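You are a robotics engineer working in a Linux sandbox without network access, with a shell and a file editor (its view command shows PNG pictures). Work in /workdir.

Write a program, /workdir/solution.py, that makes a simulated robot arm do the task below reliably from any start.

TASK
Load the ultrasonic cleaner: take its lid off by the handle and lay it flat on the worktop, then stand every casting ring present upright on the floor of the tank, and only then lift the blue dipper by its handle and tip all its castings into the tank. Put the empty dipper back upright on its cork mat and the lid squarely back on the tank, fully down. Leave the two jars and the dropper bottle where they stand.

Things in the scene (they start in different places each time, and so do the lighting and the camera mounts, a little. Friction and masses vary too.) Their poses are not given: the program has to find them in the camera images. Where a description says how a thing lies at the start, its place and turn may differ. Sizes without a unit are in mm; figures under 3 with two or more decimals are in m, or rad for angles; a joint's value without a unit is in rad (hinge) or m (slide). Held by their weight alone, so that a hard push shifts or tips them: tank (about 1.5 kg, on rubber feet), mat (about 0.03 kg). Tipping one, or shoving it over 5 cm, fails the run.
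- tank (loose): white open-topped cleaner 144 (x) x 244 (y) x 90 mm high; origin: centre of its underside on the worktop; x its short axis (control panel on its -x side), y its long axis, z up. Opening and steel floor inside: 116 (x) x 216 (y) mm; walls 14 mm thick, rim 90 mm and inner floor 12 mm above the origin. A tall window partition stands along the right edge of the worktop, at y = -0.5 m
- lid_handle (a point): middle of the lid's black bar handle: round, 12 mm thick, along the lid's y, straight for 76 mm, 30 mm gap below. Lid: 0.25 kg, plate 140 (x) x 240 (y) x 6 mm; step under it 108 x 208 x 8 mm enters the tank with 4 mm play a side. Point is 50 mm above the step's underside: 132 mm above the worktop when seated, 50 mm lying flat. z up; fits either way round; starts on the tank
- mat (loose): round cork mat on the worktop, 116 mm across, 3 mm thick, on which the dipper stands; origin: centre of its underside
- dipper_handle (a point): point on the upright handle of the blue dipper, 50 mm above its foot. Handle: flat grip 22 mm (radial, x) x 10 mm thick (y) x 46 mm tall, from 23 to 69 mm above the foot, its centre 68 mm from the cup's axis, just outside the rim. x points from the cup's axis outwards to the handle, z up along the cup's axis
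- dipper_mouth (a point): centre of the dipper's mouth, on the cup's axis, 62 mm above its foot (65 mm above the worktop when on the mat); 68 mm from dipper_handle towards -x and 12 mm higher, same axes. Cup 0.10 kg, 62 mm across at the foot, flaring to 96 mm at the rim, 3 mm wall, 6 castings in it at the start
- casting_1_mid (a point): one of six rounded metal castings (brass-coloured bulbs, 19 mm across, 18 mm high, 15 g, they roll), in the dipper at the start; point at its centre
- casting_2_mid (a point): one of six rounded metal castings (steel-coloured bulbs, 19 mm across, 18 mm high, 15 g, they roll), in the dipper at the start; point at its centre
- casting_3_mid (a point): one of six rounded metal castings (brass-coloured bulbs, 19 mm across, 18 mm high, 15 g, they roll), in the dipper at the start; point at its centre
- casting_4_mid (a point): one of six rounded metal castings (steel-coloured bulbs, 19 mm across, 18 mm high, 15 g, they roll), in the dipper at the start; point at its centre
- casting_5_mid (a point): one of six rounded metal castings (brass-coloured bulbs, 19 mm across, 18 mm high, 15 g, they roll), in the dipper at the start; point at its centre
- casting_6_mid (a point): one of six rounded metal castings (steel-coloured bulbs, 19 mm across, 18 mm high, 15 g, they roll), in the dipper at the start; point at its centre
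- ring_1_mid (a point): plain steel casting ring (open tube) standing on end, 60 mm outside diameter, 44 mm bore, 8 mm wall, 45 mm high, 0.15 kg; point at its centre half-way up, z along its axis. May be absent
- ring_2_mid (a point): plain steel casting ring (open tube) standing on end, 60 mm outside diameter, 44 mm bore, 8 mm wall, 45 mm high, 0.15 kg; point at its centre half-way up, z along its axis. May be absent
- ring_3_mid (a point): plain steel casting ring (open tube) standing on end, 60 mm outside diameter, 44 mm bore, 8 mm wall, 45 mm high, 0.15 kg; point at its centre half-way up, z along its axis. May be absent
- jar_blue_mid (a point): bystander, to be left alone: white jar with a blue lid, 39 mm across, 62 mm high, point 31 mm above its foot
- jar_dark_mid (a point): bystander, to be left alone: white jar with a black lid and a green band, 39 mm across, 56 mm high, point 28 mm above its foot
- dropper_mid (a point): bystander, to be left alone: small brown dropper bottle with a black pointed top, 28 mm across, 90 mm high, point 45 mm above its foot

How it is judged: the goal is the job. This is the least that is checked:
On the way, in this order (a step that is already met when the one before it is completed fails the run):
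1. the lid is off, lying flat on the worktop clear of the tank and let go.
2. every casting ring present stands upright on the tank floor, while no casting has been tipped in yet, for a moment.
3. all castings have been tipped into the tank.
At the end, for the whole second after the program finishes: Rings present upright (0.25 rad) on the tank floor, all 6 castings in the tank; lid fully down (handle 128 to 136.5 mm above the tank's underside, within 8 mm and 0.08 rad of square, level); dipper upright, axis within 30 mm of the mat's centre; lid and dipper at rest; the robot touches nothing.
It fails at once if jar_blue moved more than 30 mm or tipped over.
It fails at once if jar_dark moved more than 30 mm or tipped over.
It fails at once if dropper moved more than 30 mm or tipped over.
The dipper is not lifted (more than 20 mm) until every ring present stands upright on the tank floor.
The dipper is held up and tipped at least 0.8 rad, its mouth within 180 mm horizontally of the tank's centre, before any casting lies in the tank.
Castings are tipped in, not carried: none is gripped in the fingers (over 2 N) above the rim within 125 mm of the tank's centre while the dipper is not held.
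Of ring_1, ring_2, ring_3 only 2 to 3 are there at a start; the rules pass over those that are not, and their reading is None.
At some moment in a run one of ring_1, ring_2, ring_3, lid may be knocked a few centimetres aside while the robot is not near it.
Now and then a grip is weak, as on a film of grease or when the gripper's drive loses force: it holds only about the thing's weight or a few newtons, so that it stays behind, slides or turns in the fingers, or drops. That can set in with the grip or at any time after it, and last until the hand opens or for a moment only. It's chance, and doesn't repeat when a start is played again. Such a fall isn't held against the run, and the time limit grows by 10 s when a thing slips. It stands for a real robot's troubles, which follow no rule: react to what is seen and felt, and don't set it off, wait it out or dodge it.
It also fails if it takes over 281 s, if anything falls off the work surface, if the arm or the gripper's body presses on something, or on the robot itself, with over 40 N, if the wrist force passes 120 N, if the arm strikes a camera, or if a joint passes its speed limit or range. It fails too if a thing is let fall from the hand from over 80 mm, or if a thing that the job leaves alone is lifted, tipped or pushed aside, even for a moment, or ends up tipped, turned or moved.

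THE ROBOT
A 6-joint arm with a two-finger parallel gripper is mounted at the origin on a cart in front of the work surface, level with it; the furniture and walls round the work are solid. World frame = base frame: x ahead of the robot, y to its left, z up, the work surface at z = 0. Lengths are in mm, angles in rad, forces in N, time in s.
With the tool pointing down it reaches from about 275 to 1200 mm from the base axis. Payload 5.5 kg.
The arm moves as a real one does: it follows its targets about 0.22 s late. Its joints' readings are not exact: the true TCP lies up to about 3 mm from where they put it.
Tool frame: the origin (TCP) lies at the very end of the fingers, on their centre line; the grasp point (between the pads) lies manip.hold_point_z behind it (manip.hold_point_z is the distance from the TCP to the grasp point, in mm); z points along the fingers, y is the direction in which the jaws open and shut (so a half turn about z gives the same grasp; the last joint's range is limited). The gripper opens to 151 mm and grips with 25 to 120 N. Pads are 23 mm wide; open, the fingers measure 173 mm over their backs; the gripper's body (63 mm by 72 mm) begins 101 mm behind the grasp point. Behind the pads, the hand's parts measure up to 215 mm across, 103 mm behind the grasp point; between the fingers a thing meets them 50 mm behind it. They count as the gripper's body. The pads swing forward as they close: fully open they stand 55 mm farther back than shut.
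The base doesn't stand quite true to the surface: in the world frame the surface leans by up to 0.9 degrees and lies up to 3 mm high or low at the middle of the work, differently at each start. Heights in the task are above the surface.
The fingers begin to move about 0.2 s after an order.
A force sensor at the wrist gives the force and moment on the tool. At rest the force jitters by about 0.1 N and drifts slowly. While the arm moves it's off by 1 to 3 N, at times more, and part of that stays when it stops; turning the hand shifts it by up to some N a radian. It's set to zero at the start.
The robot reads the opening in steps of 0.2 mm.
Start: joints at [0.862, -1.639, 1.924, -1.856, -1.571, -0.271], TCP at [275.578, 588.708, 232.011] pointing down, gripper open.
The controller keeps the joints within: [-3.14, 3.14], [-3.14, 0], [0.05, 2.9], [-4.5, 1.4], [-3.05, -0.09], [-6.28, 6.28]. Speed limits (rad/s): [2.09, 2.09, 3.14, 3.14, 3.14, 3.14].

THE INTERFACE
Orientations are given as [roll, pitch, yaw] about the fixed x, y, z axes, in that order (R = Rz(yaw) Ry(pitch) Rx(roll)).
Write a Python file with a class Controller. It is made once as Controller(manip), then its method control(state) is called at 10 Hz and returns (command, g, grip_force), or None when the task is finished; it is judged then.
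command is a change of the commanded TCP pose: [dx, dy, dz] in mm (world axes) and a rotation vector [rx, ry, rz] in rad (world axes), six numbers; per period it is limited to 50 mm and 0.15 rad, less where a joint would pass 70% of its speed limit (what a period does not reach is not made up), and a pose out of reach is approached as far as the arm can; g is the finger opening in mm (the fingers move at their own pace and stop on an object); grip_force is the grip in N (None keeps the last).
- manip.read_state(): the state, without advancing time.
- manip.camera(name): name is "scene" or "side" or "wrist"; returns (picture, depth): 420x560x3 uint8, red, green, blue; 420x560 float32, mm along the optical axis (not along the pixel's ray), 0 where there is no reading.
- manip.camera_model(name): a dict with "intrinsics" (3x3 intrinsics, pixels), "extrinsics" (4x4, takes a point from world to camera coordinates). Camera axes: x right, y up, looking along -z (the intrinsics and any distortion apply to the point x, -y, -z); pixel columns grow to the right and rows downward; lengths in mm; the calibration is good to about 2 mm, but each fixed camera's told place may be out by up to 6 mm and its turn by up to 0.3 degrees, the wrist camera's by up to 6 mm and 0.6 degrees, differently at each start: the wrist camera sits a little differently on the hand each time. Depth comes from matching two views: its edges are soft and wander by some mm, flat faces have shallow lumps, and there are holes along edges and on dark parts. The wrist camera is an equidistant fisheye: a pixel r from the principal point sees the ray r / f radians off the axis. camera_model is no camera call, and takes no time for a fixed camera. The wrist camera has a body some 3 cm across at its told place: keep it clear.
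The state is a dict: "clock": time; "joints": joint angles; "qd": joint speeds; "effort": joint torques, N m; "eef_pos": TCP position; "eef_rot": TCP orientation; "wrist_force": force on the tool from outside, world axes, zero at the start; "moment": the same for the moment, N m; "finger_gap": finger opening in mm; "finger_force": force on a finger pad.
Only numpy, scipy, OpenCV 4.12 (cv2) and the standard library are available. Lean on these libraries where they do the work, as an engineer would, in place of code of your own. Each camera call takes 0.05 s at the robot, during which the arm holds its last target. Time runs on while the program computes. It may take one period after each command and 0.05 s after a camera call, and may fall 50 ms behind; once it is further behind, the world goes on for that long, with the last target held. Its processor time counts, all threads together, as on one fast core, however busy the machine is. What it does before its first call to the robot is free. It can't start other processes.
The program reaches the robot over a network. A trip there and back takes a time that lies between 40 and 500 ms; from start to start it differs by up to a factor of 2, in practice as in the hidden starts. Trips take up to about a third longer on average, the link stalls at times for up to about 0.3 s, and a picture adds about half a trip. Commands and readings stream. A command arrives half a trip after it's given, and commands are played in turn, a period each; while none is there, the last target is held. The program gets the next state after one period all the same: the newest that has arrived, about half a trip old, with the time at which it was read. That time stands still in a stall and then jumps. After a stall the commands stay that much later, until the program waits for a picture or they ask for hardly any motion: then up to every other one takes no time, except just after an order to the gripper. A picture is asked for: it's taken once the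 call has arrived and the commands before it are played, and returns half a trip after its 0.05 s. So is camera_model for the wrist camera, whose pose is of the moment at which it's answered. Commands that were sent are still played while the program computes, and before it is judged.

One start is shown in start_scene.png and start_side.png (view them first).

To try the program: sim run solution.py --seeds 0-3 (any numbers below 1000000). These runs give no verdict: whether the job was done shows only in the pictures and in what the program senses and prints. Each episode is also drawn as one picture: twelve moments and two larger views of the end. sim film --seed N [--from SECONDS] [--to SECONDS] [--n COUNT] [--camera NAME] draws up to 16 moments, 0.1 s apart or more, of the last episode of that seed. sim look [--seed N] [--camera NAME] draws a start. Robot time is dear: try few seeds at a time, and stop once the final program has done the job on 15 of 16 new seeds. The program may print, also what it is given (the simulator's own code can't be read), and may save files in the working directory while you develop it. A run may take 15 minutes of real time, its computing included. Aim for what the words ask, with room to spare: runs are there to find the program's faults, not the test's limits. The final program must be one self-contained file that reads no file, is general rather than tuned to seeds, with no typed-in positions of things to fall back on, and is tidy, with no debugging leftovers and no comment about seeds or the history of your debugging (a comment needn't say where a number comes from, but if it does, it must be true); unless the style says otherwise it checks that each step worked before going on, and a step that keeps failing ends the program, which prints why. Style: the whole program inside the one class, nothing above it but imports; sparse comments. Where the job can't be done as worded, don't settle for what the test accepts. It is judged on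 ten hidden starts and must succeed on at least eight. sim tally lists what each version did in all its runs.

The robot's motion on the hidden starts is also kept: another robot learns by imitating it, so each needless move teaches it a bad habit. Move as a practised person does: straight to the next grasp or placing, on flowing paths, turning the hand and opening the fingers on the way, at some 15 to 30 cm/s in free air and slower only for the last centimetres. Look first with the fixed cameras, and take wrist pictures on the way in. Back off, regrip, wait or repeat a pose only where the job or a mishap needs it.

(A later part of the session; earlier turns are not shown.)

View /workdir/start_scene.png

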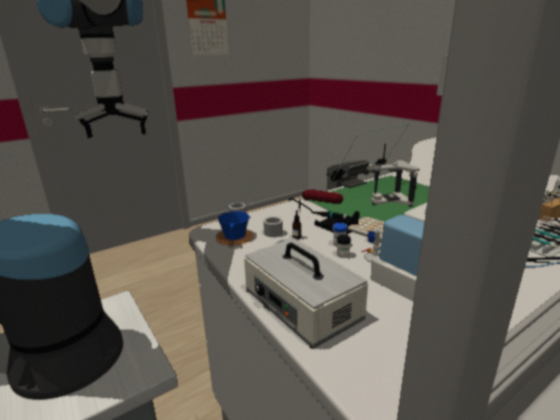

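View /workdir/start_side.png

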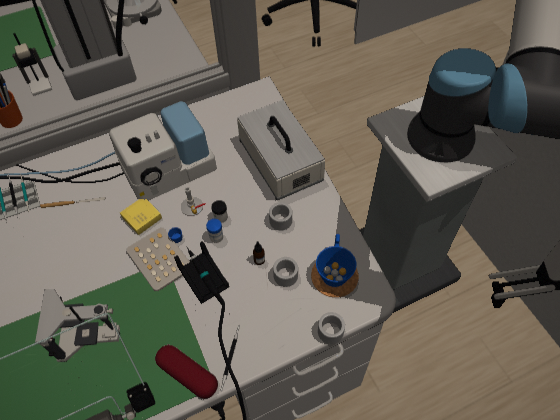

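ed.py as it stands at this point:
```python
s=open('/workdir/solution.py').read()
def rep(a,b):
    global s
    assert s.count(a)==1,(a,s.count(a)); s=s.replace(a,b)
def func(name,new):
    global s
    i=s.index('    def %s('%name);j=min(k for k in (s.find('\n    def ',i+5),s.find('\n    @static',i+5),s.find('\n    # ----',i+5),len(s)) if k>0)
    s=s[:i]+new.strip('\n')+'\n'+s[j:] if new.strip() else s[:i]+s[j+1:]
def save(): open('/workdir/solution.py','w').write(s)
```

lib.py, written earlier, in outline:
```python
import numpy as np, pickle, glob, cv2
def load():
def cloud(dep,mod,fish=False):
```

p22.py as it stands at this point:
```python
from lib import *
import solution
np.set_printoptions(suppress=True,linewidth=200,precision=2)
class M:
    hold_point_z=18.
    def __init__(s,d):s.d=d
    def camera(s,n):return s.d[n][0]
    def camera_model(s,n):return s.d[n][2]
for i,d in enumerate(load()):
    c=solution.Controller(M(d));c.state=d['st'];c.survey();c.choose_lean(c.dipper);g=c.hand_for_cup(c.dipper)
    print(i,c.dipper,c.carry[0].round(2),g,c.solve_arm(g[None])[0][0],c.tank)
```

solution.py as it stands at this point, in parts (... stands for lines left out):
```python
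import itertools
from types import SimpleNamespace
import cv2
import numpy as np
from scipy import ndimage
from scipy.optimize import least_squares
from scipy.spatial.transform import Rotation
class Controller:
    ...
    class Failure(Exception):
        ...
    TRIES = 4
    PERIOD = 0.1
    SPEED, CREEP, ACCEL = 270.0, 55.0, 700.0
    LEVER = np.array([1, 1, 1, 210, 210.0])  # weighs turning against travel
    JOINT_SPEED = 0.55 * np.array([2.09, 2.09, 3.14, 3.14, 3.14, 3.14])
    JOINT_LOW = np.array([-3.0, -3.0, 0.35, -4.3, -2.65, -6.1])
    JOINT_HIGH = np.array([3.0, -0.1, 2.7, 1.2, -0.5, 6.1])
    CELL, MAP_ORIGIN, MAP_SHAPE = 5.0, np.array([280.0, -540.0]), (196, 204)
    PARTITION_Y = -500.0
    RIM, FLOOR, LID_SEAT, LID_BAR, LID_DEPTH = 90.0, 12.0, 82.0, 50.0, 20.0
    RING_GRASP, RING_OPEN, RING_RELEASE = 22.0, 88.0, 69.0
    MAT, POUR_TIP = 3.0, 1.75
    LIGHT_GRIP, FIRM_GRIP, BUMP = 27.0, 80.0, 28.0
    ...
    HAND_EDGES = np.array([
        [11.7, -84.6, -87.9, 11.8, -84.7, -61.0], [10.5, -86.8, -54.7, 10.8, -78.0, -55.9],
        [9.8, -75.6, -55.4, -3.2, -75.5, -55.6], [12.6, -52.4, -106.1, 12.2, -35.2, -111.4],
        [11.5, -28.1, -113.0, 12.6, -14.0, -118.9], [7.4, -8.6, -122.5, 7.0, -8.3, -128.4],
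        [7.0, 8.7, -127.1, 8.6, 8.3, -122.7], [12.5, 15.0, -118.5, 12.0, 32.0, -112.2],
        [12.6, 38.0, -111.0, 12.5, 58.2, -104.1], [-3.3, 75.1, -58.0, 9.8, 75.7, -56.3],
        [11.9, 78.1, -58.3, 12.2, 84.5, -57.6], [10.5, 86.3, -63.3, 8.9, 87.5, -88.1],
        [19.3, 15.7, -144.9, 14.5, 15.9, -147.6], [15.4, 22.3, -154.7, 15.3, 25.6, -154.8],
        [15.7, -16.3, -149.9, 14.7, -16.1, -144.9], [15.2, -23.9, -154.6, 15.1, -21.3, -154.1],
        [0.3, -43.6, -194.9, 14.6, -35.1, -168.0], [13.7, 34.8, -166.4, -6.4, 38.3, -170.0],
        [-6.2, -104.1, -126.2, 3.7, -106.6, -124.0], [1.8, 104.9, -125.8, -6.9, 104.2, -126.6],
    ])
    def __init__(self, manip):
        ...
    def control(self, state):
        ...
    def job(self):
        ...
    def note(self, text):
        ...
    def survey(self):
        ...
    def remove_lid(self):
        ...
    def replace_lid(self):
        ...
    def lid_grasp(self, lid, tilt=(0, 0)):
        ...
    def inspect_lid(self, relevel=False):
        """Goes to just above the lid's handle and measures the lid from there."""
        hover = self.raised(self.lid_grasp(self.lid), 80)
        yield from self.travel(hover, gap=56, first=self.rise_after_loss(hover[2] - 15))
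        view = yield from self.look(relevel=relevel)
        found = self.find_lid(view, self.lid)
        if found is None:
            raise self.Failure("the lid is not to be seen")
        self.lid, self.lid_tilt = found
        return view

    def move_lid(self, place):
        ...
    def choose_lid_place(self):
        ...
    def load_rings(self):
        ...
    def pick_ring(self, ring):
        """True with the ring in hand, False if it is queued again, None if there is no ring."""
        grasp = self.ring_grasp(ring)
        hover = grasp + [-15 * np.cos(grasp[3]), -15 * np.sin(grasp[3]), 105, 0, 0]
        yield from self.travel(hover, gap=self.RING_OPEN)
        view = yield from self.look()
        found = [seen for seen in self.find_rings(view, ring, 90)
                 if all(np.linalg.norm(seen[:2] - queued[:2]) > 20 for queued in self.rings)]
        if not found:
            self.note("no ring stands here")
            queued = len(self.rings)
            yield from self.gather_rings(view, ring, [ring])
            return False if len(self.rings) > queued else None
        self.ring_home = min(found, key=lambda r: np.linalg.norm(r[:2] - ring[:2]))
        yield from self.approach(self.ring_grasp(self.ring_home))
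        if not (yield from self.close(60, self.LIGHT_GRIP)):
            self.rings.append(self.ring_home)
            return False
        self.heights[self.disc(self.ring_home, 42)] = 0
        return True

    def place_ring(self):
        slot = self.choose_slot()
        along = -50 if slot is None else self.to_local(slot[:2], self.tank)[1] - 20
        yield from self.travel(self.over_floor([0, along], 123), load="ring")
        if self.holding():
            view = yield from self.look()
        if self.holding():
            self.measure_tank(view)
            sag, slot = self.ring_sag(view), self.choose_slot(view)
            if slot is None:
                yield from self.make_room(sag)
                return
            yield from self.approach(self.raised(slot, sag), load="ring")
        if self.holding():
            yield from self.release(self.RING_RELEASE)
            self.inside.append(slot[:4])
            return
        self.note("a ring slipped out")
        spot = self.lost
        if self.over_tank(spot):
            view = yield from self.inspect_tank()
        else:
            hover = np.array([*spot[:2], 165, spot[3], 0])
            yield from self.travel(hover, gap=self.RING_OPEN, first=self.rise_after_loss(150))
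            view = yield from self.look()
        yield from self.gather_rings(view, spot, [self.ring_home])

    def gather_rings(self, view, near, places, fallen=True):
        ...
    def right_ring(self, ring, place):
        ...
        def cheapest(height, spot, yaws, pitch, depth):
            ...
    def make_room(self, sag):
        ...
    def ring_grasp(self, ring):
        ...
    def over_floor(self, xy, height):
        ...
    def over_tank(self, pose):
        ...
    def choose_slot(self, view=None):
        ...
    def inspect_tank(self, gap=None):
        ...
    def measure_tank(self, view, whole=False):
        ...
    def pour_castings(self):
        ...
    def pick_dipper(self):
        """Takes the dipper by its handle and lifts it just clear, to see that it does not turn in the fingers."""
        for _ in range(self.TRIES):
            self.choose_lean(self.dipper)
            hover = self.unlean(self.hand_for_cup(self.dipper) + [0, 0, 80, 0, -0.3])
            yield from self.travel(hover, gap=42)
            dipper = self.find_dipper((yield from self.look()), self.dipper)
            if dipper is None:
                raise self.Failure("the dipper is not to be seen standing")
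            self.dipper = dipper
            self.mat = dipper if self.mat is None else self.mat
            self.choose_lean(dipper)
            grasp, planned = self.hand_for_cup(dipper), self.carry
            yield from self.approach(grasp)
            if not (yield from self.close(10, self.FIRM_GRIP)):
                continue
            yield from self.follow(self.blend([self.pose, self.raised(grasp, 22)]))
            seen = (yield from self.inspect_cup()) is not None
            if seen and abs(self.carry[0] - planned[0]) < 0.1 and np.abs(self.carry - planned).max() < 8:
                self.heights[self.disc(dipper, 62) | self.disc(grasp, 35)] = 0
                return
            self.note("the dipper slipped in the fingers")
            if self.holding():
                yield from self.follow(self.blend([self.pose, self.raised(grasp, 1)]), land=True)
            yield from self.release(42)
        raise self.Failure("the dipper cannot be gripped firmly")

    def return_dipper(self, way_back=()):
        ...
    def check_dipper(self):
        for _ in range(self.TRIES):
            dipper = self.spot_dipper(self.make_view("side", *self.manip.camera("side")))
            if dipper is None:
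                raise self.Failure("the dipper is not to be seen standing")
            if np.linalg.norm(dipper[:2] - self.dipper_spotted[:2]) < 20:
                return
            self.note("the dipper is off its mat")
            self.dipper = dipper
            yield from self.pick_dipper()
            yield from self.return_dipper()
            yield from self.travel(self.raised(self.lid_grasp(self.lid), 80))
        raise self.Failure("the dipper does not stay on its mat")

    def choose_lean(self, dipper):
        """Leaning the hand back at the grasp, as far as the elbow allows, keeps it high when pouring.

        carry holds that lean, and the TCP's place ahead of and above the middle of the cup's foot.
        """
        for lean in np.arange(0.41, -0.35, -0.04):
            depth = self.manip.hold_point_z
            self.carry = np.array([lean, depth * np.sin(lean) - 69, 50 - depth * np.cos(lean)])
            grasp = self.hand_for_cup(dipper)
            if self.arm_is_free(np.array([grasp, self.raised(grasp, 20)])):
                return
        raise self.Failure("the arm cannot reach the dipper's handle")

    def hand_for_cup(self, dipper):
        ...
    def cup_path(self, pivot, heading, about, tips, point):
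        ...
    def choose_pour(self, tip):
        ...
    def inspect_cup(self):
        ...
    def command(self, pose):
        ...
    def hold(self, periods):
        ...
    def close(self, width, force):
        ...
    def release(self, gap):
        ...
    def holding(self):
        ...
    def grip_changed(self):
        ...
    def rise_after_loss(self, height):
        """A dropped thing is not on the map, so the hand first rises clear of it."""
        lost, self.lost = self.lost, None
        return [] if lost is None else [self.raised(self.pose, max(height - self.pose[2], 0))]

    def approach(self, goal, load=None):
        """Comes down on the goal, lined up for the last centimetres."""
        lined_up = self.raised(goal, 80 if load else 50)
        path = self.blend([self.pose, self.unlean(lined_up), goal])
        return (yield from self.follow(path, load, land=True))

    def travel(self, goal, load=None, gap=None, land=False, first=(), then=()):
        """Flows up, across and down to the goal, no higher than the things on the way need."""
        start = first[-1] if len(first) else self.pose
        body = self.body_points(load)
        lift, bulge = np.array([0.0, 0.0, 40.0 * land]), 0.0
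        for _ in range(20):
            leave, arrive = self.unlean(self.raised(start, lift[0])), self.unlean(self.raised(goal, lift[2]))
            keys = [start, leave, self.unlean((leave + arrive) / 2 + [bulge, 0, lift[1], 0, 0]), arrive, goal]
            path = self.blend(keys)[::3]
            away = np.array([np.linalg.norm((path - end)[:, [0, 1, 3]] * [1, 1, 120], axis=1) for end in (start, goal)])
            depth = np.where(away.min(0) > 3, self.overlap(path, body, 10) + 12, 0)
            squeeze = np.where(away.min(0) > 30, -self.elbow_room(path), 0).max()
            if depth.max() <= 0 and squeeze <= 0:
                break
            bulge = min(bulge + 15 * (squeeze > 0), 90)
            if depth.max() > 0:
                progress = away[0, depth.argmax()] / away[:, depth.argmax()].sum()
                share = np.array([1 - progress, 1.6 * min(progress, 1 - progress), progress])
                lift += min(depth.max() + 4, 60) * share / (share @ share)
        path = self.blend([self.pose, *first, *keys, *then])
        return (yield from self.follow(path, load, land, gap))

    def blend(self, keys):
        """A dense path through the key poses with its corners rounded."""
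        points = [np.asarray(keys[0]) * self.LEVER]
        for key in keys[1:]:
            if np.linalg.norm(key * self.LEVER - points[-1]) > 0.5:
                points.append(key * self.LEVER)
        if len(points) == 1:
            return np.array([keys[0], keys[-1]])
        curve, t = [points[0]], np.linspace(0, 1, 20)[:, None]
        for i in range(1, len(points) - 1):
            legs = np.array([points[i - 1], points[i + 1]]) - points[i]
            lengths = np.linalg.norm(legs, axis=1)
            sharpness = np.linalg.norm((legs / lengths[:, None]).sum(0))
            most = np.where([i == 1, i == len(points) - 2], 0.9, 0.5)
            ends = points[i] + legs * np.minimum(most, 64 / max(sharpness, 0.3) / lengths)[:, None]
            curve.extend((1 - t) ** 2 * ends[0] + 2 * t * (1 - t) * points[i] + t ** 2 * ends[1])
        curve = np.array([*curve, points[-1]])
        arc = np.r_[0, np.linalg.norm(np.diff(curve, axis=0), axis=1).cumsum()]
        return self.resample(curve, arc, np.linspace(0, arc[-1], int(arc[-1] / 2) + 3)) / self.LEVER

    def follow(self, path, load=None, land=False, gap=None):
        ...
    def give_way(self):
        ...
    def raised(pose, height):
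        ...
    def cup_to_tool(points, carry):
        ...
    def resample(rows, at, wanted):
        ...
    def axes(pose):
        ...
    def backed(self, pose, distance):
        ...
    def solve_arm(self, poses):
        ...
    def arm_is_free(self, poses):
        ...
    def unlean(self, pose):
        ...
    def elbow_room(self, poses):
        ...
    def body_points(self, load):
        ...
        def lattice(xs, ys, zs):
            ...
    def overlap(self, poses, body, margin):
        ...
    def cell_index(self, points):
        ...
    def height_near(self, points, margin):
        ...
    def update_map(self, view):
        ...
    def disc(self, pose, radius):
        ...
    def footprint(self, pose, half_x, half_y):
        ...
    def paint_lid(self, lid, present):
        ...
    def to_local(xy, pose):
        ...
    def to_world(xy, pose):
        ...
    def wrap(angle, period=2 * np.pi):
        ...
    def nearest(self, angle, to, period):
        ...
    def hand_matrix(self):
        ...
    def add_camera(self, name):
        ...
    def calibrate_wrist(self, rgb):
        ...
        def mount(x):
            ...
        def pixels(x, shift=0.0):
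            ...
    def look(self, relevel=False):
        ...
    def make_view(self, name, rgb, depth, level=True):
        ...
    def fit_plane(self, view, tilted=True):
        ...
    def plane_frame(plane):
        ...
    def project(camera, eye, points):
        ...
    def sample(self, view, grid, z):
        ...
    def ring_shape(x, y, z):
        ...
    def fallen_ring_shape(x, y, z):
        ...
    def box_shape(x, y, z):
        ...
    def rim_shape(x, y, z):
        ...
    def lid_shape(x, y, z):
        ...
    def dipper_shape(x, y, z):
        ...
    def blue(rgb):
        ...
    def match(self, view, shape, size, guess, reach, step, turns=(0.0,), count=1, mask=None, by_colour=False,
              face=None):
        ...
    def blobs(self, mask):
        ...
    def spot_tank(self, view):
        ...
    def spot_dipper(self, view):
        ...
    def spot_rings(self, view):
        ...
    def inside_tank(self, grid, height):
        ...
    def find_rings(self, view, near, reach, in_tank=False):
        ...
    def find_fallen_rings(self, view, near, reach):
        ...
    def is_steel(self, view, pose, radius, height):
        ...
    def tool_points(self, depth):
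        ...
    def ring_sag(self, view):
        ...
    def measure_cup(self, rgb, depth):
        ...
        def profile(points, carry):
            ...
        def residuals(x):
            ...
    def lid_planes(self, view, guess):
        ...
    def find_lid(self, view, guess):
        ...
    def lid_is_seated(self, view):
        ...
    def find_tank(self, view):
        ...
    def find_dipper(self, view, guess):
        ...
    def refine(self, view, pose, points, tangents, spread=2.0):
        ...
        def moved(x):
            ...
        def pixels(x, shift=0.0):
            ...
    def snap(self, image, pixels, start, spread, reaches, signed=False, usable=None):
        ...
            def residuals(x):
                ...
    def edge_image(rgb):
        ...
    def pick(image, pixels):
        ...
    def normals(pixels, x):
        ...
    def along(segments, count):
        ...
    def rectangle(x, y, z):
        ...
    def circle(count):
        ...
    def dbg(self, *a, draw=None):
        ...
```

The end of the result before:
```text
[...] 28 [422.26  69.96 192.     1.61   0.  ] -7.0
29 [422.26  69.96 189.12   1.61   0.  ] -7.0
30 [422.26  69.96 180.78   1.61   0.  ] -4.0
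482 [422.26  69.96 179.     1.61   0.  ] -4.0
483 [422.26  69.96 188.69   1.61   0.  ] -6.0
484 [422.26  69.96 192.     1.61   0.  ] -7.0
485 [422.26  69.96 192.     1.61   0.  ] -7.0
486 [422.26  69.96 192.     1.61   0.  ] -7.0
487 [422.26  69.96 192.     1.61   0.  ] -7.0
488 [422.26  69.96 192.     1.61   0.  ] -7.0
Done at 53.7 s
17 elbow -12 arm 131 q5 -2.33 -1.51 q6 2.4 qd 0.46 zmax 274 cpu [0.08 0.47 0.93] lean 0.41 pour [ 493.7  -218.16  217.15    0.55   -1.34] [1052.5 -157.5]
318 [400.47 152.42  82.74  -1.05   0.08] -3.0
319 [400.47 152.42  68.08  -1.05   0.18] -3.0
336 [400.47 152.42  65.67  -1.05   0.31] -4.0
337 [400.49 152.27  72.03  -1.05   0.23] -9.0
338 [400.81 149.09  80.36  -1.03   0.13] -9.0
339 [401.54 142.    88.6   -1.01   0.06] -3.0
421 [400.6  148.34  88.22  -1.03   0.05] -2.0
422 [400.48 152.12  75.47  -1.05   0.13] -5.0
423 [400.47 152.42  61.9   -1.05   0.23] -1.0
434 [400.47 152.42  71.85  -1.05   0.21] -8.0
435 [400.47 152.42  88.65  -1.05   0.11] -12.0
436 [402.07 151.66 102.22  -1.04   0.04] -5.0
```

```bash
cd /workdir && export OMP_NUM_THREADS=1 OPENBLAS_NUM_THREADS=1; python3 - <<'E'
from ed import *
func('unlean','''
    def eased(self, pose):
        return pose + self.elbow_relief(pose[None])[0]

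    def elbow_relief(self, poses):
        """Changes that keep the elbow off the wall: a leaning hand tips forward, an upright one moves out."""
        way = np.array([0, 0, 0, 0, -1 / 400] if poses[:, 4].any() else [1, 0, 0, 0, 0])
        need = np.zeros((len(poses), 1))
        for _ in range(5):
            need = np.clip(need - 0.8 * self.elbow_room(poses + need * way)[:, None], 0, 200)
            if not need.any():
                break
        return need * way
''')
func('travel','''
    def travel(self, goal, load=None, gap=None, land=False, first=(), then=()):
        """Flows up, across and down to the goal, no higher than the things on the way need."""
        start = first[-1] if len(first) else self.pose
        body = self.body_points(load)
        lift = np.array([0.0, 0.0, 40.0 * land])
        for _ in range(20):
            leave, arrive = self.eased(self.raised(start, lift[0])), self.eased(self.raised(goal, lift[2]))
            keys = [start, leave, self.eased(self.raised((leave + arrive) / 2, lift[1])), arrive, goal]
            path = self.blend(keys)[::3]
            away = np.array([np.linalg.norm((path - end)[:, [0, 1, 3]] * [1, 1, 120], axis=1) for end in (start, goal)])
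            depth = np.where(away.min(0) > 3, self.overlap(path, body, 10) + 12, 0)
            if depth.max() <= 0:
                break
            progress = away[0, depth.argmax()] / away[:, depth.argmax()].sum()
            share = np.array([1 - progress, 1.6 * min(progress, 1 - progress), progress])
            lift += min(depth.max() + 4, 60) * share / (share @ share)
        path = self.blend([self.pose, *first, *keys, *then])
        return (yield from self.follow(path, load, land, gap))
''')
rep('''        curve = np.array([*curve, points[-1]])
        arc = np.r_[0, np.linalg.norm(np.diff(curve, axis=0), axis=1).cumsum()]
        return self.resample(curve, arc, np.linspace(0, arc[-1], int(arc[-1] / 2) + 3)) / self.LEVER
''','''        path = self.evenly(np.array([*curve, points[-1]]) / self.LEVER)
        relief = self.elbow_relief(path)
        relief = np.sign(relief.sum(0)) * ndimage.maximum_filter1d(np.abs(relief), 61, axis=0)
        index = np.arange(len(path))
        fade = np.sin(np.minimum(np.minimum(index, index[::-1]) / 20, np.pi / 2))
        return self.evenly(path + fade[:, None] * ndimage.uniform_filter1d(relief, 61, axis=0))

    def evenly(self, path):
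        arc = np.r_[0, np.linalg.norm(np.diff(path * self.LEVER, axis=0), axis=1).cumsum()]
        return self.resample(path, arc, np.linspace(0, arc[-1], int(arc[-1] / 2) + 3))
''')
rep('"""A dense path through the key poses with its corners rounded."""','"""A dense path through the key poses, with its corners rounded and room left for the elbow."""')
rep('self.unlean(lined_up)','self.eased(lined_up)')
rep('hover = self.unlean(','hover = self.eased(')
rep('self.blend([self.pose, self.raised(grasp, 22)])','self.blend([self.pose, self.eased(self.raised(grasp, 22))])')
rep('hover = self.raised(self.lid_grasp(self.lid), 80)','hover = self.eased(self.raised(self.lid_grasp(self.lid), 80))')
rep('yield from self.travel(hover, gap=self.RING_OPEN)\n','yield from self.travel(self.eased(hover), gap=self.RING_OPEN)\n')
rep('yield from self.travel(hover, gap=self.RING_OPEN, first','yield from self.travel(self.eased(hover), gap=self.RING_OPEN, first')
rep('''            grasp = self.hand_for_cup(dipper)
            if self.arm_is_free(np.array([grasp, self.raised(grasp, 20)])):
''','''            if self.arm_is_free(self.raised(self.hand_for_cup(dipper), 4)[None]):
''')
rep('np.arange(0.41, -0.35, -0.04)','np.arange(0.41, -0.35, -0.02)')
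rep('yield from self.travel(self.raised(self.lid_grasp(self.lid), 80))','yield from self.travel(self.eased(self.raised(self.lid_grasp(self.lid), 80)))')
rep('''        return [] if lost is None else [self.raised(self.pose, max(height - self.pose[2], 0))]''','''        return [] if lost is None else [self.eased(self.raised(self.pose, max(height - self.pose[2], 0)))]''')
save()
E
python3 dry.py 2>&1 | grep -v Done
```

View /workdir/a.png

```text
0 elbow -1 arm 108 q5 -1.93 -1.52 q6 2.1 qd 0.50 zmax 217 cpu [0.08 0.47 0.81] lean 0.41 pour [475.57 -94.44 217.15  -0.05  -1.34] [ 452.5 -307.5]
1 elbow -2 arm 106 q5 -1.84 -1.53 q6 2.6 qd 0.48 zmax 223 cpu [0.08 0.47 0.95] lean 0.29 pour [518.01  54.5  219.28   0.25  -1.46] [ 437.5 -272.5]
2 elbow 0 arm 131 q5 -2.19 -1.39 q6 2.8 qd 0.44 zmax 272 cpu [0.08 0.43 0.87] lean 0.41 pour [ 498.1  -183.58  217.15    0.4    -1.34] [1082.5 -122.5]
3 elbow -0 arm 40 q5 -2.31 -1.55 q6 2.3 qd 0.45 zmax 224 cpu [0.08 0.42 0.86] lean 0.09 pour [439.36 -97.13 222.87   0.7   -1.66] [ 457.5 -302.5]
4 elbow -3 arm 101 q5 -1.83 -1.56 q6 2.2 qd 0.50 zmax 220 cpu [0.08 0.47 0.85] lean 0.27 pour [428.99 -60.84 219.63  -0.05  -1.48] [ 457.5 -287.5]
5 elbow -0 arm 101 q5 -2.28 -1.42 q6 2.3 qd 0.46 zmax 221 cpu [0.08 0.46 0.89] lean 0.27 pour [417.3  -87.54 219.63   0.7   -1.48] [ 467.5 -287.5]
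6 elbow -1 arm 131 q5 -2.37 -1.21 q6 3.9 qd 0.48 zmax 217 cpu [0.07 0.39 0.86] lean 0.41 pour [406.41 -99.5  217.15   0.85  -1.34] [ 462.5 -322.5]
7 elbow -5 arm 131 q5 -2.42 -1.48 q6 2.4 qd 0.50 zmax 217 cpu [0.08 0.42 0.87] lean 0.41 pour [414.22 -16.19 217.15   1.15  -1.34] [ 432.5 -277.5]
8 elbow -2 arm 74 q5 -2.54 -1.54 q6 3.0 qd 0.54 zmax 268 cpu [0.1  0.45 0.88] lean 0.17 pour [ 450.39 -133.6   221.43    1.     -1.58] [1077.5 -132.5]
9 elbow -1 arm 71 q5 -2.52 -1.54 q6 2.3 qd 0.52 zmax 254 cpu [0.19 0.5  0.83] lean 0.05 pour [521.79 -25.76 253.58   1.15  -1.7 ] [ 467.5 -287.5]
10 elbow -1 arm 96 q5 -2.49 -1.37 q6 2.1 qd 0.49 zmax 222 cpu [0.07 0.35 0.82] lean 0.23 pour [ 508.19 -102.86  220.35    1.     -1.52] [ 452.5 -347.5]
11 elbow -0 arm 131 q5 -2.41 -1.38 q6 2.3 qd 0.45 zmax 229 cpu [0.08 0.49 0.9 ] lean 0.27 pour [ 420.39 -119.7   219.63    0.85   -1.48] [482.5 137.5]
12 elbow -1 arm 98 q5 -2.16 -1.55 q6 2.6 qd 0.44 zmax 224 cpu [0.1  0.51 1.  ] lean 0.05 pour [480.4   18.16 223.58   0.7   -1.7 ] [ 467.5 -262.5]
13 elbow -0 arm 131 q5 -1.82 -1.43 q6 2.8 qd 0.51 zmax 268 cpu [0.09 0.5  0.94] lean 0.41 pour [449.61 -64.33 217.15  -0.05  -1.34] [1067.5 -132.5]
14 elbow -1 arm 33 q5 -2.57 -1.53 q6 3.0 qd 0.55 zmax 275 cpu [0.22 0.48 0.98] lean -0.05 pour [ 489.99 -204.48  275.35    0.85   -1.8 ] [1082.5 -137.5]
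15 elbow -2 arm 85 q5 -2.41 -1.43 q6 2.8 qd 0.46 zmax 270 cpu [0.09 0.49 0.95] lean 0.21 pour [ 417.73 -114.4   220.71    0.85   -1.54] [1067.5 -122.5]
16 elbow -3 arm 112 q5 -2.52 -1.28 q6 2.2 qd 0.50 zmax 221 cpu [0.07 0.48 0.94] lean 0.31 pour [ 482.68 -134.23  218.92    1.     -1.44] [ 457.5 -327.5]
17 elbow -11 arm 131 q5 -2.33 -1.53 q6 2.4 qd 0.51 zmax 274 cpu [0.08 0.34 0.82] lean 0.41 pour [ 493.7  -218.16  217.15    0.55   -1.34] [1052.5 -157.5]
18 elbow -5 arm 131 q5 -2.1 -1.49 q6 2.8 qd 0.47 zmax 270 cpu [0.09 0.45 0.81] lean 0.41 pour [ 432.25 -164.17  217.15    0.25   -1.34] [1072.5 -122.5]
19 elbow -1 arm 56 q5 -2.0 -1.56 q6 2.2 qd 0.48 zmax 222 cpu [0.11 0.4  0.82] lean 0.13 pour [414.63 -60.35 222.15   0.25  -1.62] [ 452.5 -322.5]
20 elbow -2 arm 101 q5 -2.26 -1.41 q6 2.2 qd 0.44 zmax 220 cpu [0.08 0.47 0.88] lean 0.27 pour [454.27 -75.99 219.63   0.7   -1.48] [ 457.5 -282.5]
21 elbow -0 arm 40 q5 -1.99 -1.54 q6 2.3 qd 0.48 zmax 223 cpu [0.09 0.43 0.92] lean 0.09 pour [437.15  16.77 222.87   0.4   -1.66] [ 462.5 -257.5]
Stopped at 34.0 s: the arm has no room to tip the dipper
22 elbow -0 arm 166 q5 -1.74 -1.57 q6 2.4 qd 0.34 zmax 202 cpu [0.09 0.32 0.96]  [ 487.5 -277.5]
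23 elbow -0 arm 131 q5 -2.18 -1.52 q6 2.3 qd 0.43 zmax 274 cpu [0.08 0.34 0.92] lean 0.41 pour [ 492.73 -173.97  217.15    0.4    -1.34] [1062.5 -132.5]
24 elbow -2 arm 122 q5 -1.75 -1.56 q6 2.4 qd 0.47 zmax 221 cpu [0.06 0.31 0.62] lean 0.19 pour [519.25 -13.52 221.07  -0.05  -1.56] [ 482.5 -297.5]
25 elbow -0 arm 23 q5 -2.47 -1.56 q6 3.2 qd 0.49 zmax 277 cpu [0.08 0.32 0.69] lean 0.05 pour [ 457.93 -218.26  223.58    0.7    -1.7 ] [1067.5 -147.5]
26 elbow -1 arm 48 q5 -1.85 -1.53 q6 2.4 qd 0.50 zmax 224 cpu [0.09 0.48 0.94] lean 0.11 pour [394.25  62.81 222.51   0.25  -1.64] [ 442.5 -212.5]
27 elbow -1 arm 131 q5 -1.84 -1.41 q6 2.4 qd 0.50 zmax 217 cpu [0.06 0.41 0.65] lean 0.41 pour [482.46 -12.13 217.15  -0.2   -1.34] [ 482.5 -292.5]
```

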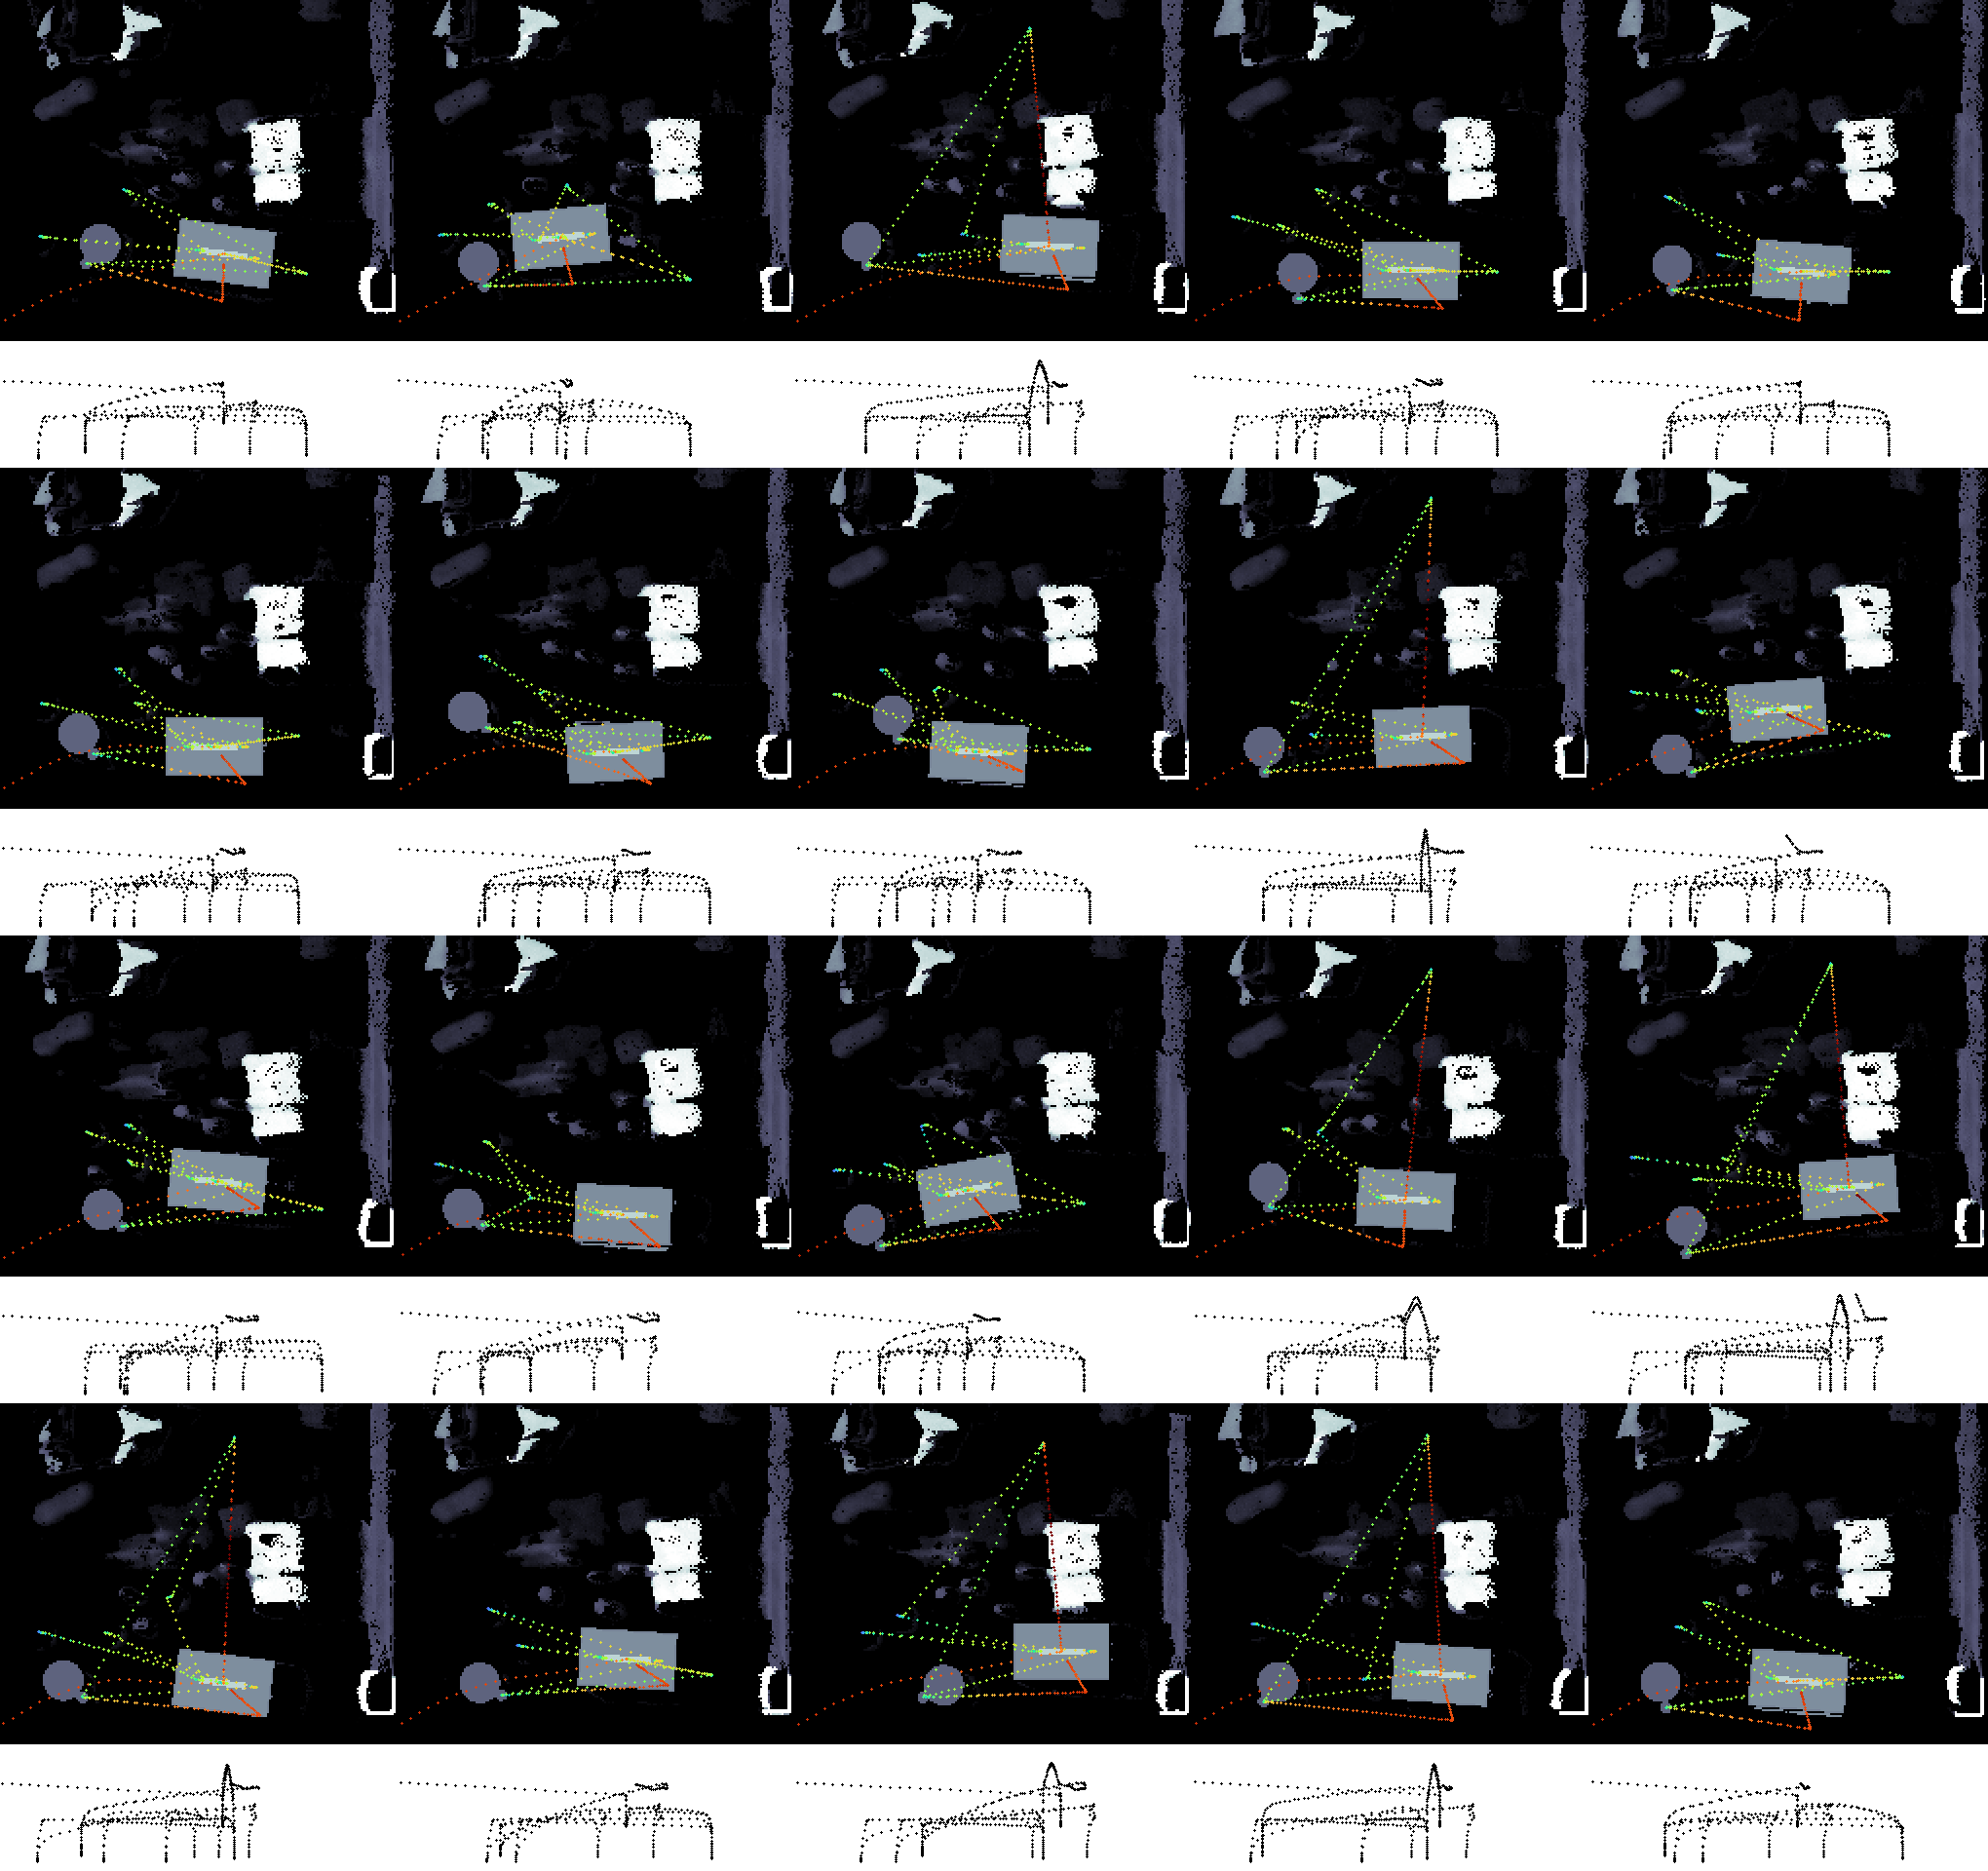

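```bash
cd /workdir && export OMP_NUM_THREADS=1 OPENBLAS_NUM_THREADS=1; cat > p22.py <<'E'
from lib import *
import solution,itertools
np.set_printoptions(suppress=True,linewidth=200,precision=2)
class M:
    hold_point_z=18.
    def __init__(s,d):s.d=d
    def camera(s,n):return s.d[n][0]
    def camera_model(s,n):return s.d[n][2]
for i,d in enumerate(load()):
    if i not in (22,14,9,1,24):continue
    self=c=solution.Controller(M(d));c.state=dict(d['st'],finger_gap=8);c.survey();c.choose_lean(c.dipper);print(i,c.carry,c.tank)
    c.paint_lid(c.tank,False);body=c.body_points(None)
    tip=1.75;tips=np.linspace(.7,tip,9)
    for heading in np.arange(-1.4,1.7,.2):
        rise=0
        lip = self.tank[:3] + [-20 * np.cos(heading), -20 * np.sin(heading), self.RIM + 14]
        arc = self.cup_path(lip, heading, [48, 62], tips, self.carry[1:])
        arc[:, 2] += np.maximum(62 * np.cos(tips) - 17 * np.sin(tips), 0)
        arc[:, 2] += np.interp(tips, [0.7, 1.3, 1.5, tip], [18, 0, 0, rise])
        q,p=c.solve_arm(arc)
        print('  %.1f'%heading,(q-c.JOINT_LOW).min(0)[[2,3,4]],(c.JOINT_HIGH-q).min(0)[[2,3,4]],(p[...,2]-70-c.height_near(p,70)).min(0).round(),c.elbow_room(arc).min().round(),c.overlap(arc,body,20).max().round(),p[-1,1].round())
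E
python3 p22.py
```

```text
1 [  0.29 -63.85  32.75] [545.95  61.63   0.     0.11]
  -1.4 [1.59 2.59 1.45] [0.58 2.06 0.39] [ 12.  23.  28. 142.  26.] 141.0 -33.0 [ 609. -301.  263.]
  -1.2 [1.47 2.67 1.41] [0.61 2.01 0.5 ] [  8.  17.  21. 136. 289.] 148.0 -59.0 [ 679. -281.  263.]
  -1.0 [1.36 2.74 1.35] [0.63 1.96 0.62] [  8.   2.   4. 121. 145.] 154.0 -33.0 [ 745. -248.  263.]
  -0.8 [1.26 2.79 1.29] [0.64 1.91 0.73] [ 10.  -6.  -2. 113. 139.] 161.0 -33.0 [ 802. -202.  263.]
  -0.6 [1.18 2.82 1.22] [0.66 1.87 0.84] [ 91.  -6.  -2. 114. 120.] 166.0 -33.0 [ 850. -146.  263.]
  -0.4 [1.11 2.84 1.15] [0.67 1.84 0.96] [ 91. 103. 107. 223. 114.] 170.0 -37.0 [885. -82. 263.]
  -0.2 [1.07 2.85 1.07] [0.67 1.82 1.07] [ 91. 172. 178. 269. 114.] 173.0 -33.0 [907. -11. 263.]
  -0.0 [1.04 2.84 0.96] [0.67 1.81 1.15] [ 91. 153. 179. 223. 223.] 175.0 -33.0 [914.  62. 263.]
  0.2 [1.04 2.82 0.84] [0.67 1.82 1.22] [ 91. 153. 179. 269. 269.] 175.0 -33.0 [907. 135. 263.]
  0.4 [1.07 2.78 0.72] [0.66 1.83 1.29] [ 91. 103. 107. 222. 222.] 171.0 -33.0 [885. 205. 263.]
  0.6 [1.11 2.72 0.59] [0.65 1.86 1.35] [ 91. 103. 107. 222. 222.] 166.0 -33.0 [850. 269. 263.]
  0.8 [1.18 2.65 0.47] [0.63 1.89 1.4 ] [ 91. 103. 107. 222. 222.] 161.0 -33.0 [802. 326. 263.]
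  1.0 [1.26 2.57 0.34] [0.61 1.94 1.44] [ 91. 193. 189. 303. 222.] 155.0 -33.0 [745. 371. 263.]
  1.2 [1.36 2.48 0.2 ] [0.59 2.01 1.47] [ 91. 193. 197. 264. 221.] 150.0 -33.0 [679. 405. 263.]
  1.4 [1.48 2.37 0.06] [0.56 2.09 1.48] [ 91. 103. 160. 221. 221.] 146.0 -33.0 [609. 424. 263.]
  1.6 [ 1.61  2.26 -0.09] [0.53 2.21 1.47] [ 91. 103. 107. 218. 218.] 143.0 -33.0 [535. 429. 263.]
9 [  0.05 -68.1   32.02] [533.56   0.53   0.     0.09]
  -1.4 [1.52 2.81 1.57] [0.59 1.87 0.44] [  -47.    80.     8.   214. -1779.] 172.0 -62.0 [ 596. -361.  172.]
  -1.2 [1.41 2.89 1.49] [0.64 1.83 0.56] [  -60.   -72.   -53.    47. -1779.] 192.0 13.0 [ 667. -342.  172.]
  -1.0 [1.31 2.95 1.4 ] [0.68 1.79 0.68] [  -61.   -75.   -74.    44. -1779.] 210.0 95.0 [ 732. -308.  172.]
  -0.8 [1.22 3.   1.31] [0.71 1.76 0.79] [-63. -89. -83.  34. 131.] 226.0 95.0 [ 789. -263.  172.]
  -0.6 [1.15 3.02 1.21] [0.74 1.72 0.91] [-69. -91. -95.  28.  59.] 240.0 10.0 [ 837. -207.  172.]
  -0.4 [1.1  3.04 1.11] [0.76 1.7  1.03] [-48. -90. -68.  55.  44.] 249.0 15.0 [ 872. -142.  172.]
  -0.2 [1.06 3.03 1.  ] [0.76 1.68 1.14] [ 26.  12.   8. 131.  28.] 255.0 15.0 [893. -72. 172.]
  -0.0 [1.05 3.01 0.88] [0.76 1.68 1.23] [ 26.  83.  79. 201.  55.] 257.0 10.0 [901.   1. 172.]
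  0.2 [1.06 2.98 0.76] [0.75 1.68 1.33] [ 26.  12.  79. 182. 131.] 255.0 15.0 [893.  73. 172.]
  0.4 [1.09 2.93 0.63] [0.73 1.69 1.42] [ 26.  12.  84. 182. 182.] 249.0 15.0 [872. 144. 172.]
  0.6 [1.14 2.85 0.5 ] [0.71 1.7  1.51] [ 26.  12.   8. 182. 131.] 237.0 15.0 [837. 208. 172.]
  0.8 [1.21 2.76 0.37] [0.67 1.72 1.59] [ 26.  12.  80. 182. 130.] 218.0 15.0 [789. 264. 172.]
  1.0 [1.3  2.64 0.24] [0.62 1.74 1.65] [ 26. 102.  98. 182. 130.] 198.0 15.0 [732. 309. 172.]
  1.2 [1.39 2.49 0.1 ] [0.57 1.75 1.7 ] [ 26.  12.   8. 129. 129.] 178.0 10.0 [667. 343. 172.]
  1.4 [ 1.49  2.32 -0.05] [0.51 1.74 1.72] [ 26.  12.   8. 127. 127.] 161.0 15.0 [596. 362. 172.]
  1.6 [ 1.59  2.13 -0.2 ] [0.44 1.66 1.71] [ 26.  12.   8. 122. 122.] 147.0 15.0 [523. 368. 172.]
14 [ -0.05 -69.9   32.02] [ 508.78 -183.08    0.      0.09]
  -1.4 [1.32 3.01 1.46] [0.7  1.73 0.63] [-1910. -1935. -1942. -1819. -1819.] 244.0 28.0 [ 570. -538.  135.]
  -1.2 [1.22 3.06 1.36] [0.75 1.7  0.75] [   -0. -1935. -1942. -1819. -1819.] 260.0 28.0 [ 639. -519.  135.]
  -1.0 [1.15 3.09 1.25] [0.78 1.67 0.87] [   -0. -1935. -1942. -1819. -1819.] 274.0 28.0 [ 703. -486.  135.]
  -0.8 [1.09 3.11 1.15] [0.8  1.64 0.99] [  -83. -1935. -1942. -1819. -1819.] 285.0 106.0 [ 760. -442.  135.]
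  -0.6 [1.05 3.11 1.03] [0.82 1.62 1.11] [  -89.    -3.   -32.    91. -1819.] 293.0 121.0 [ 806. -387.  135.]
  -0.4 [1.03 3.1  0.91] [0.82 1.61 1.22] [  -92.  -108.  -111.    12. -1819.] 297.0 126.0 [ 841. -323.  135.]
  -0.2 [1.03 3.07 0.79] [0.81 1.6  1.32] [-107. -132. -123.    1.   91.] 297.0 126.0 [ 862. -255.  135.]
  -0.0 [1.06 3.02 0.66] [0.8  1.61 1.43] [-107. -132. -121.   -2.    8.] 292.0 124.0 [ 869. -183.  135.]
  0.2 [1.1  2.95 0.53] [0.76 1.61 1.52] [ -84. -102.  -48.   21.  -16.] 283.0 122.0 [ 862. -111.  135.]
  0.4 [1.17 2.86 0.4 ] [0.72 1.62 1.62] [ -0. -25. -32.  90. -17.] 269.0 9.0 [841. -43. 135.]
  0.6 [1.24 2.74 0.26] [0.67 1.63 1.7 ] [ -0. -25. -32.  88. -12.] 252.0 -2.0 [806.  20. 135.]
  0.8 [1.33 2.58 0.12] [0.61 1.62 1.77] [ -0. -25. -32.  86.  86.] 232.0 37.0 [760.  75. 135.]
  1.0 [ 1.43  2.39 -0.02] [0.54 1.59 1.81] [ -0. -25. -32.  82.  82.] 213.0 37.0 [703. 120. 135.]
  1.2 [ 1.52  2.17 -0.18] [0.47 1.49 1.82] [ -0. -25. -32.  73.  73.] 196.0 37.0 [639. 153. 135.]
  1.4 [ 1.6   1.87 -0.36] [0.34 1.24 1.79] [ -0. -25. -32.  44.  44.] 183.0 28.0 [570. 172. 135.]
  1.6 [ 1.69 -1.48 -0.42] [0.22 3.77 1.73] [ -0. -25. -32. -37. -37.] 173.0 28.0 [498. 177. 135.]
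22 [ -0.03 -69.54  32.01] [562.79   6.24   0.     0.02]
  -1.4 [1.47 2.84 1.62] [0.64 1.79 0.4 ] [  -82.   -94.     5.    26. -1812.] 216.0 34.0 [ 624. -351.  142.]
  -1.2 [1.35 2.93 1.54] [0.69 1.75 0.52] [  -82.  -102.  -103.    20. -1812.] 241.0 98.0 [ 694. -331.  142.]
  -1.0 [1.25 3.   1.44] [0.74 1.71 0.65] [  -82.  -100.  -103.    19. -1811.] 263.0 107.0 [ 758. -298.  142.]
  -0.8 [1.15 3.05 1.34] [0.78 1.68 0.77] [ -96. -119. -110.   13.   99.] 283.0 83.0 [ 815. -253.  142.]
  -0.6 [1.08 3.08 1.24] [0.82 1.64 0.89] [ -96. -119. -110.   11.   20.] 299.0 34.0 [ 862. -198.  142.]
  -0.4 [1.02 3.09 1.13] [0.84 1.62 1.01] [-54. -87. -24.  82.  20.] 311.0 34.0 [ 896. -135.  142.]
  -0.2 [0.98 3.1  1.02] [0.85 1.6  1.13] [  5. -18.  29. 151.  23.] 319.0 34.0 [918. -66. 142.]
  -0.0 [0.97 3.08 0.89] [0.85 1.59 1.23] [  5.  53.  48. 172.  78.] 322.0 26.0 [925.   6. 142.]
  0.2 [0.98 3.05 0.76] [0.84 1.59 1.34] [  5.  55.  51. 174.  99.] 321.0 34.0 [918.  78. 142.]
  0.4 [1.01 3.   0.64] [0.82 1.59 1.44] [  5.  57.  54. 174. 170.] 311.0 34.0 [896. 147. 142.]
  0.6 [1.06 2.92 0.5 ] [0.79 1.6  1.53] [  5. -18. -24.  98. 151.] 292.0 34.0 [862. 211. 142.]
  0.8 [1.13 2.83 0.37] [0.74 1.62 1.62] [  5.  49. -24.  98.  98.] 270.0 34.0 [815. 266. 142.]
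  1.0 [1.22 2.7  0.23] [0.69 1.62 1.7 ] [  5.  59.  54. 170.  96.] 246.0 34.0 [758. 311. 142.]
  1.2 [1.31 2.53 0.09] [0.63 1.62 1.76] [  5.  72.  66. 178.  94.] 223.0 34.0 [694. 344. 142.]
  1.4 [ 1.41  2.34 -0.06] [0.56 1.58 1.79] [  5. -18. -24. 150.  90.] 201.0 34.0 [624. 363. 142.]
  1.6 [ 1.5   2.12 -0.23] [0.48 1.46 1.8 ] [  5. -18. -24.  79.  79.] 185.0 34.0 [552. 368. 142.]
24 [  0.19 -65.6   32.32] [548.16 -14.97   0.     0.01]
  -1.4 [1.5  2.71 1.48] [0.61 1.95 0.46] [  -15.    90.    66.   260. -1725.] 164.0 -92.0 [ 611. -380.  225.]
  -1.2 [1.38 2.79 1.42] [0.64 1.9  0.58] [  -22.   -15.    39.   103. -1725.] 176.0 58.0 [ 682. -360.  225.]
  -1.0 [1.28 2.85 1.35] [0.67 1.86 0.69] [  -22.   -19.   -13.   101. -1725.] 188.0 65.0 [ 748. -327.  225.]
  -0.8 [1.19 2.89 1.27] [0.69 1.82 0.81] [-25. -31. -22.  89. 185.] 198.0 65.0 [ 806. -281.  225.]
  -0.6 [1.12 2.92 1.19] [0.71 1.79 0.92] [-32. -31. -22.  89. 104.] 206.0 58.0 [ 854. -224.  225.]
  -0.4 [1.07 2.93 1.1 ] [0.72 1.76 1.04] [-15. -13.   8. 107.  94.] 212.0 -20.0 [ 889. -159.  225.]
  -0.2 [1.03 2.92 0.99] [0.72 1.75 1.14] [ 64.  65. 120. 185.  94.] 215.0 -20.0 [911. -89. 225.]
  -0.0 [1.03 2.9  0.87] [0.72 1.75 1.22] [ 64. 134. 134. 254. 107.] 216.0 -97.0 [918. -15. 225.]
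  0.2 [1.04 2.87 0.75] [0.71 1.75 1.3 ] [ 64. 115. 133. 234. 185.] 213.0 -20.0 [911.  59. 225.]
  0.4 [1.08 2.81 0.62] [0.7  1.77 1.38] [ 64. 115. 133. 234. 234.] 209.0 -20.0 [889. 129. 225.]
  0.6 [1.14 2.74 0.5 ] [0.67 1.8  1.45] [ 64.  65.  66. 185. 185.] 202.0 -20.0 [854. 194. 225.]
  0.8 [1.21 2.65 0.37] [0.64 1.83 1.5 ] [ 64.  65.  66. 185. 185.] 193.0 -88.0 [806. 251. 225.]
  1.0 [1.31 2.54 0.23] [0.61 1.88 1.55] [ 64.  65. 156. 185. 185.] 184.0 -20.0 [748. 297. 225.]
  1.2 [1.41 2.42 0.09] [0.57 1.92 1.57] [ 64. 115. 156. 231. 185.] 175.0 -20.0 [682. 330. 225.]
  1.4 [ 1.53  2.29 -0.05] [0.54 1.98 1.58] [ 64.  65. 120. 185. 185.] 166.0 -20.0 [611. 350. 225.]
  1.6 [ 1.66  2.11 -0.21] [0.45 2.04 1.56] [ 64.  65.  66. 185. 185.] 158.0 -87.0 [537. 355. 225.]
```

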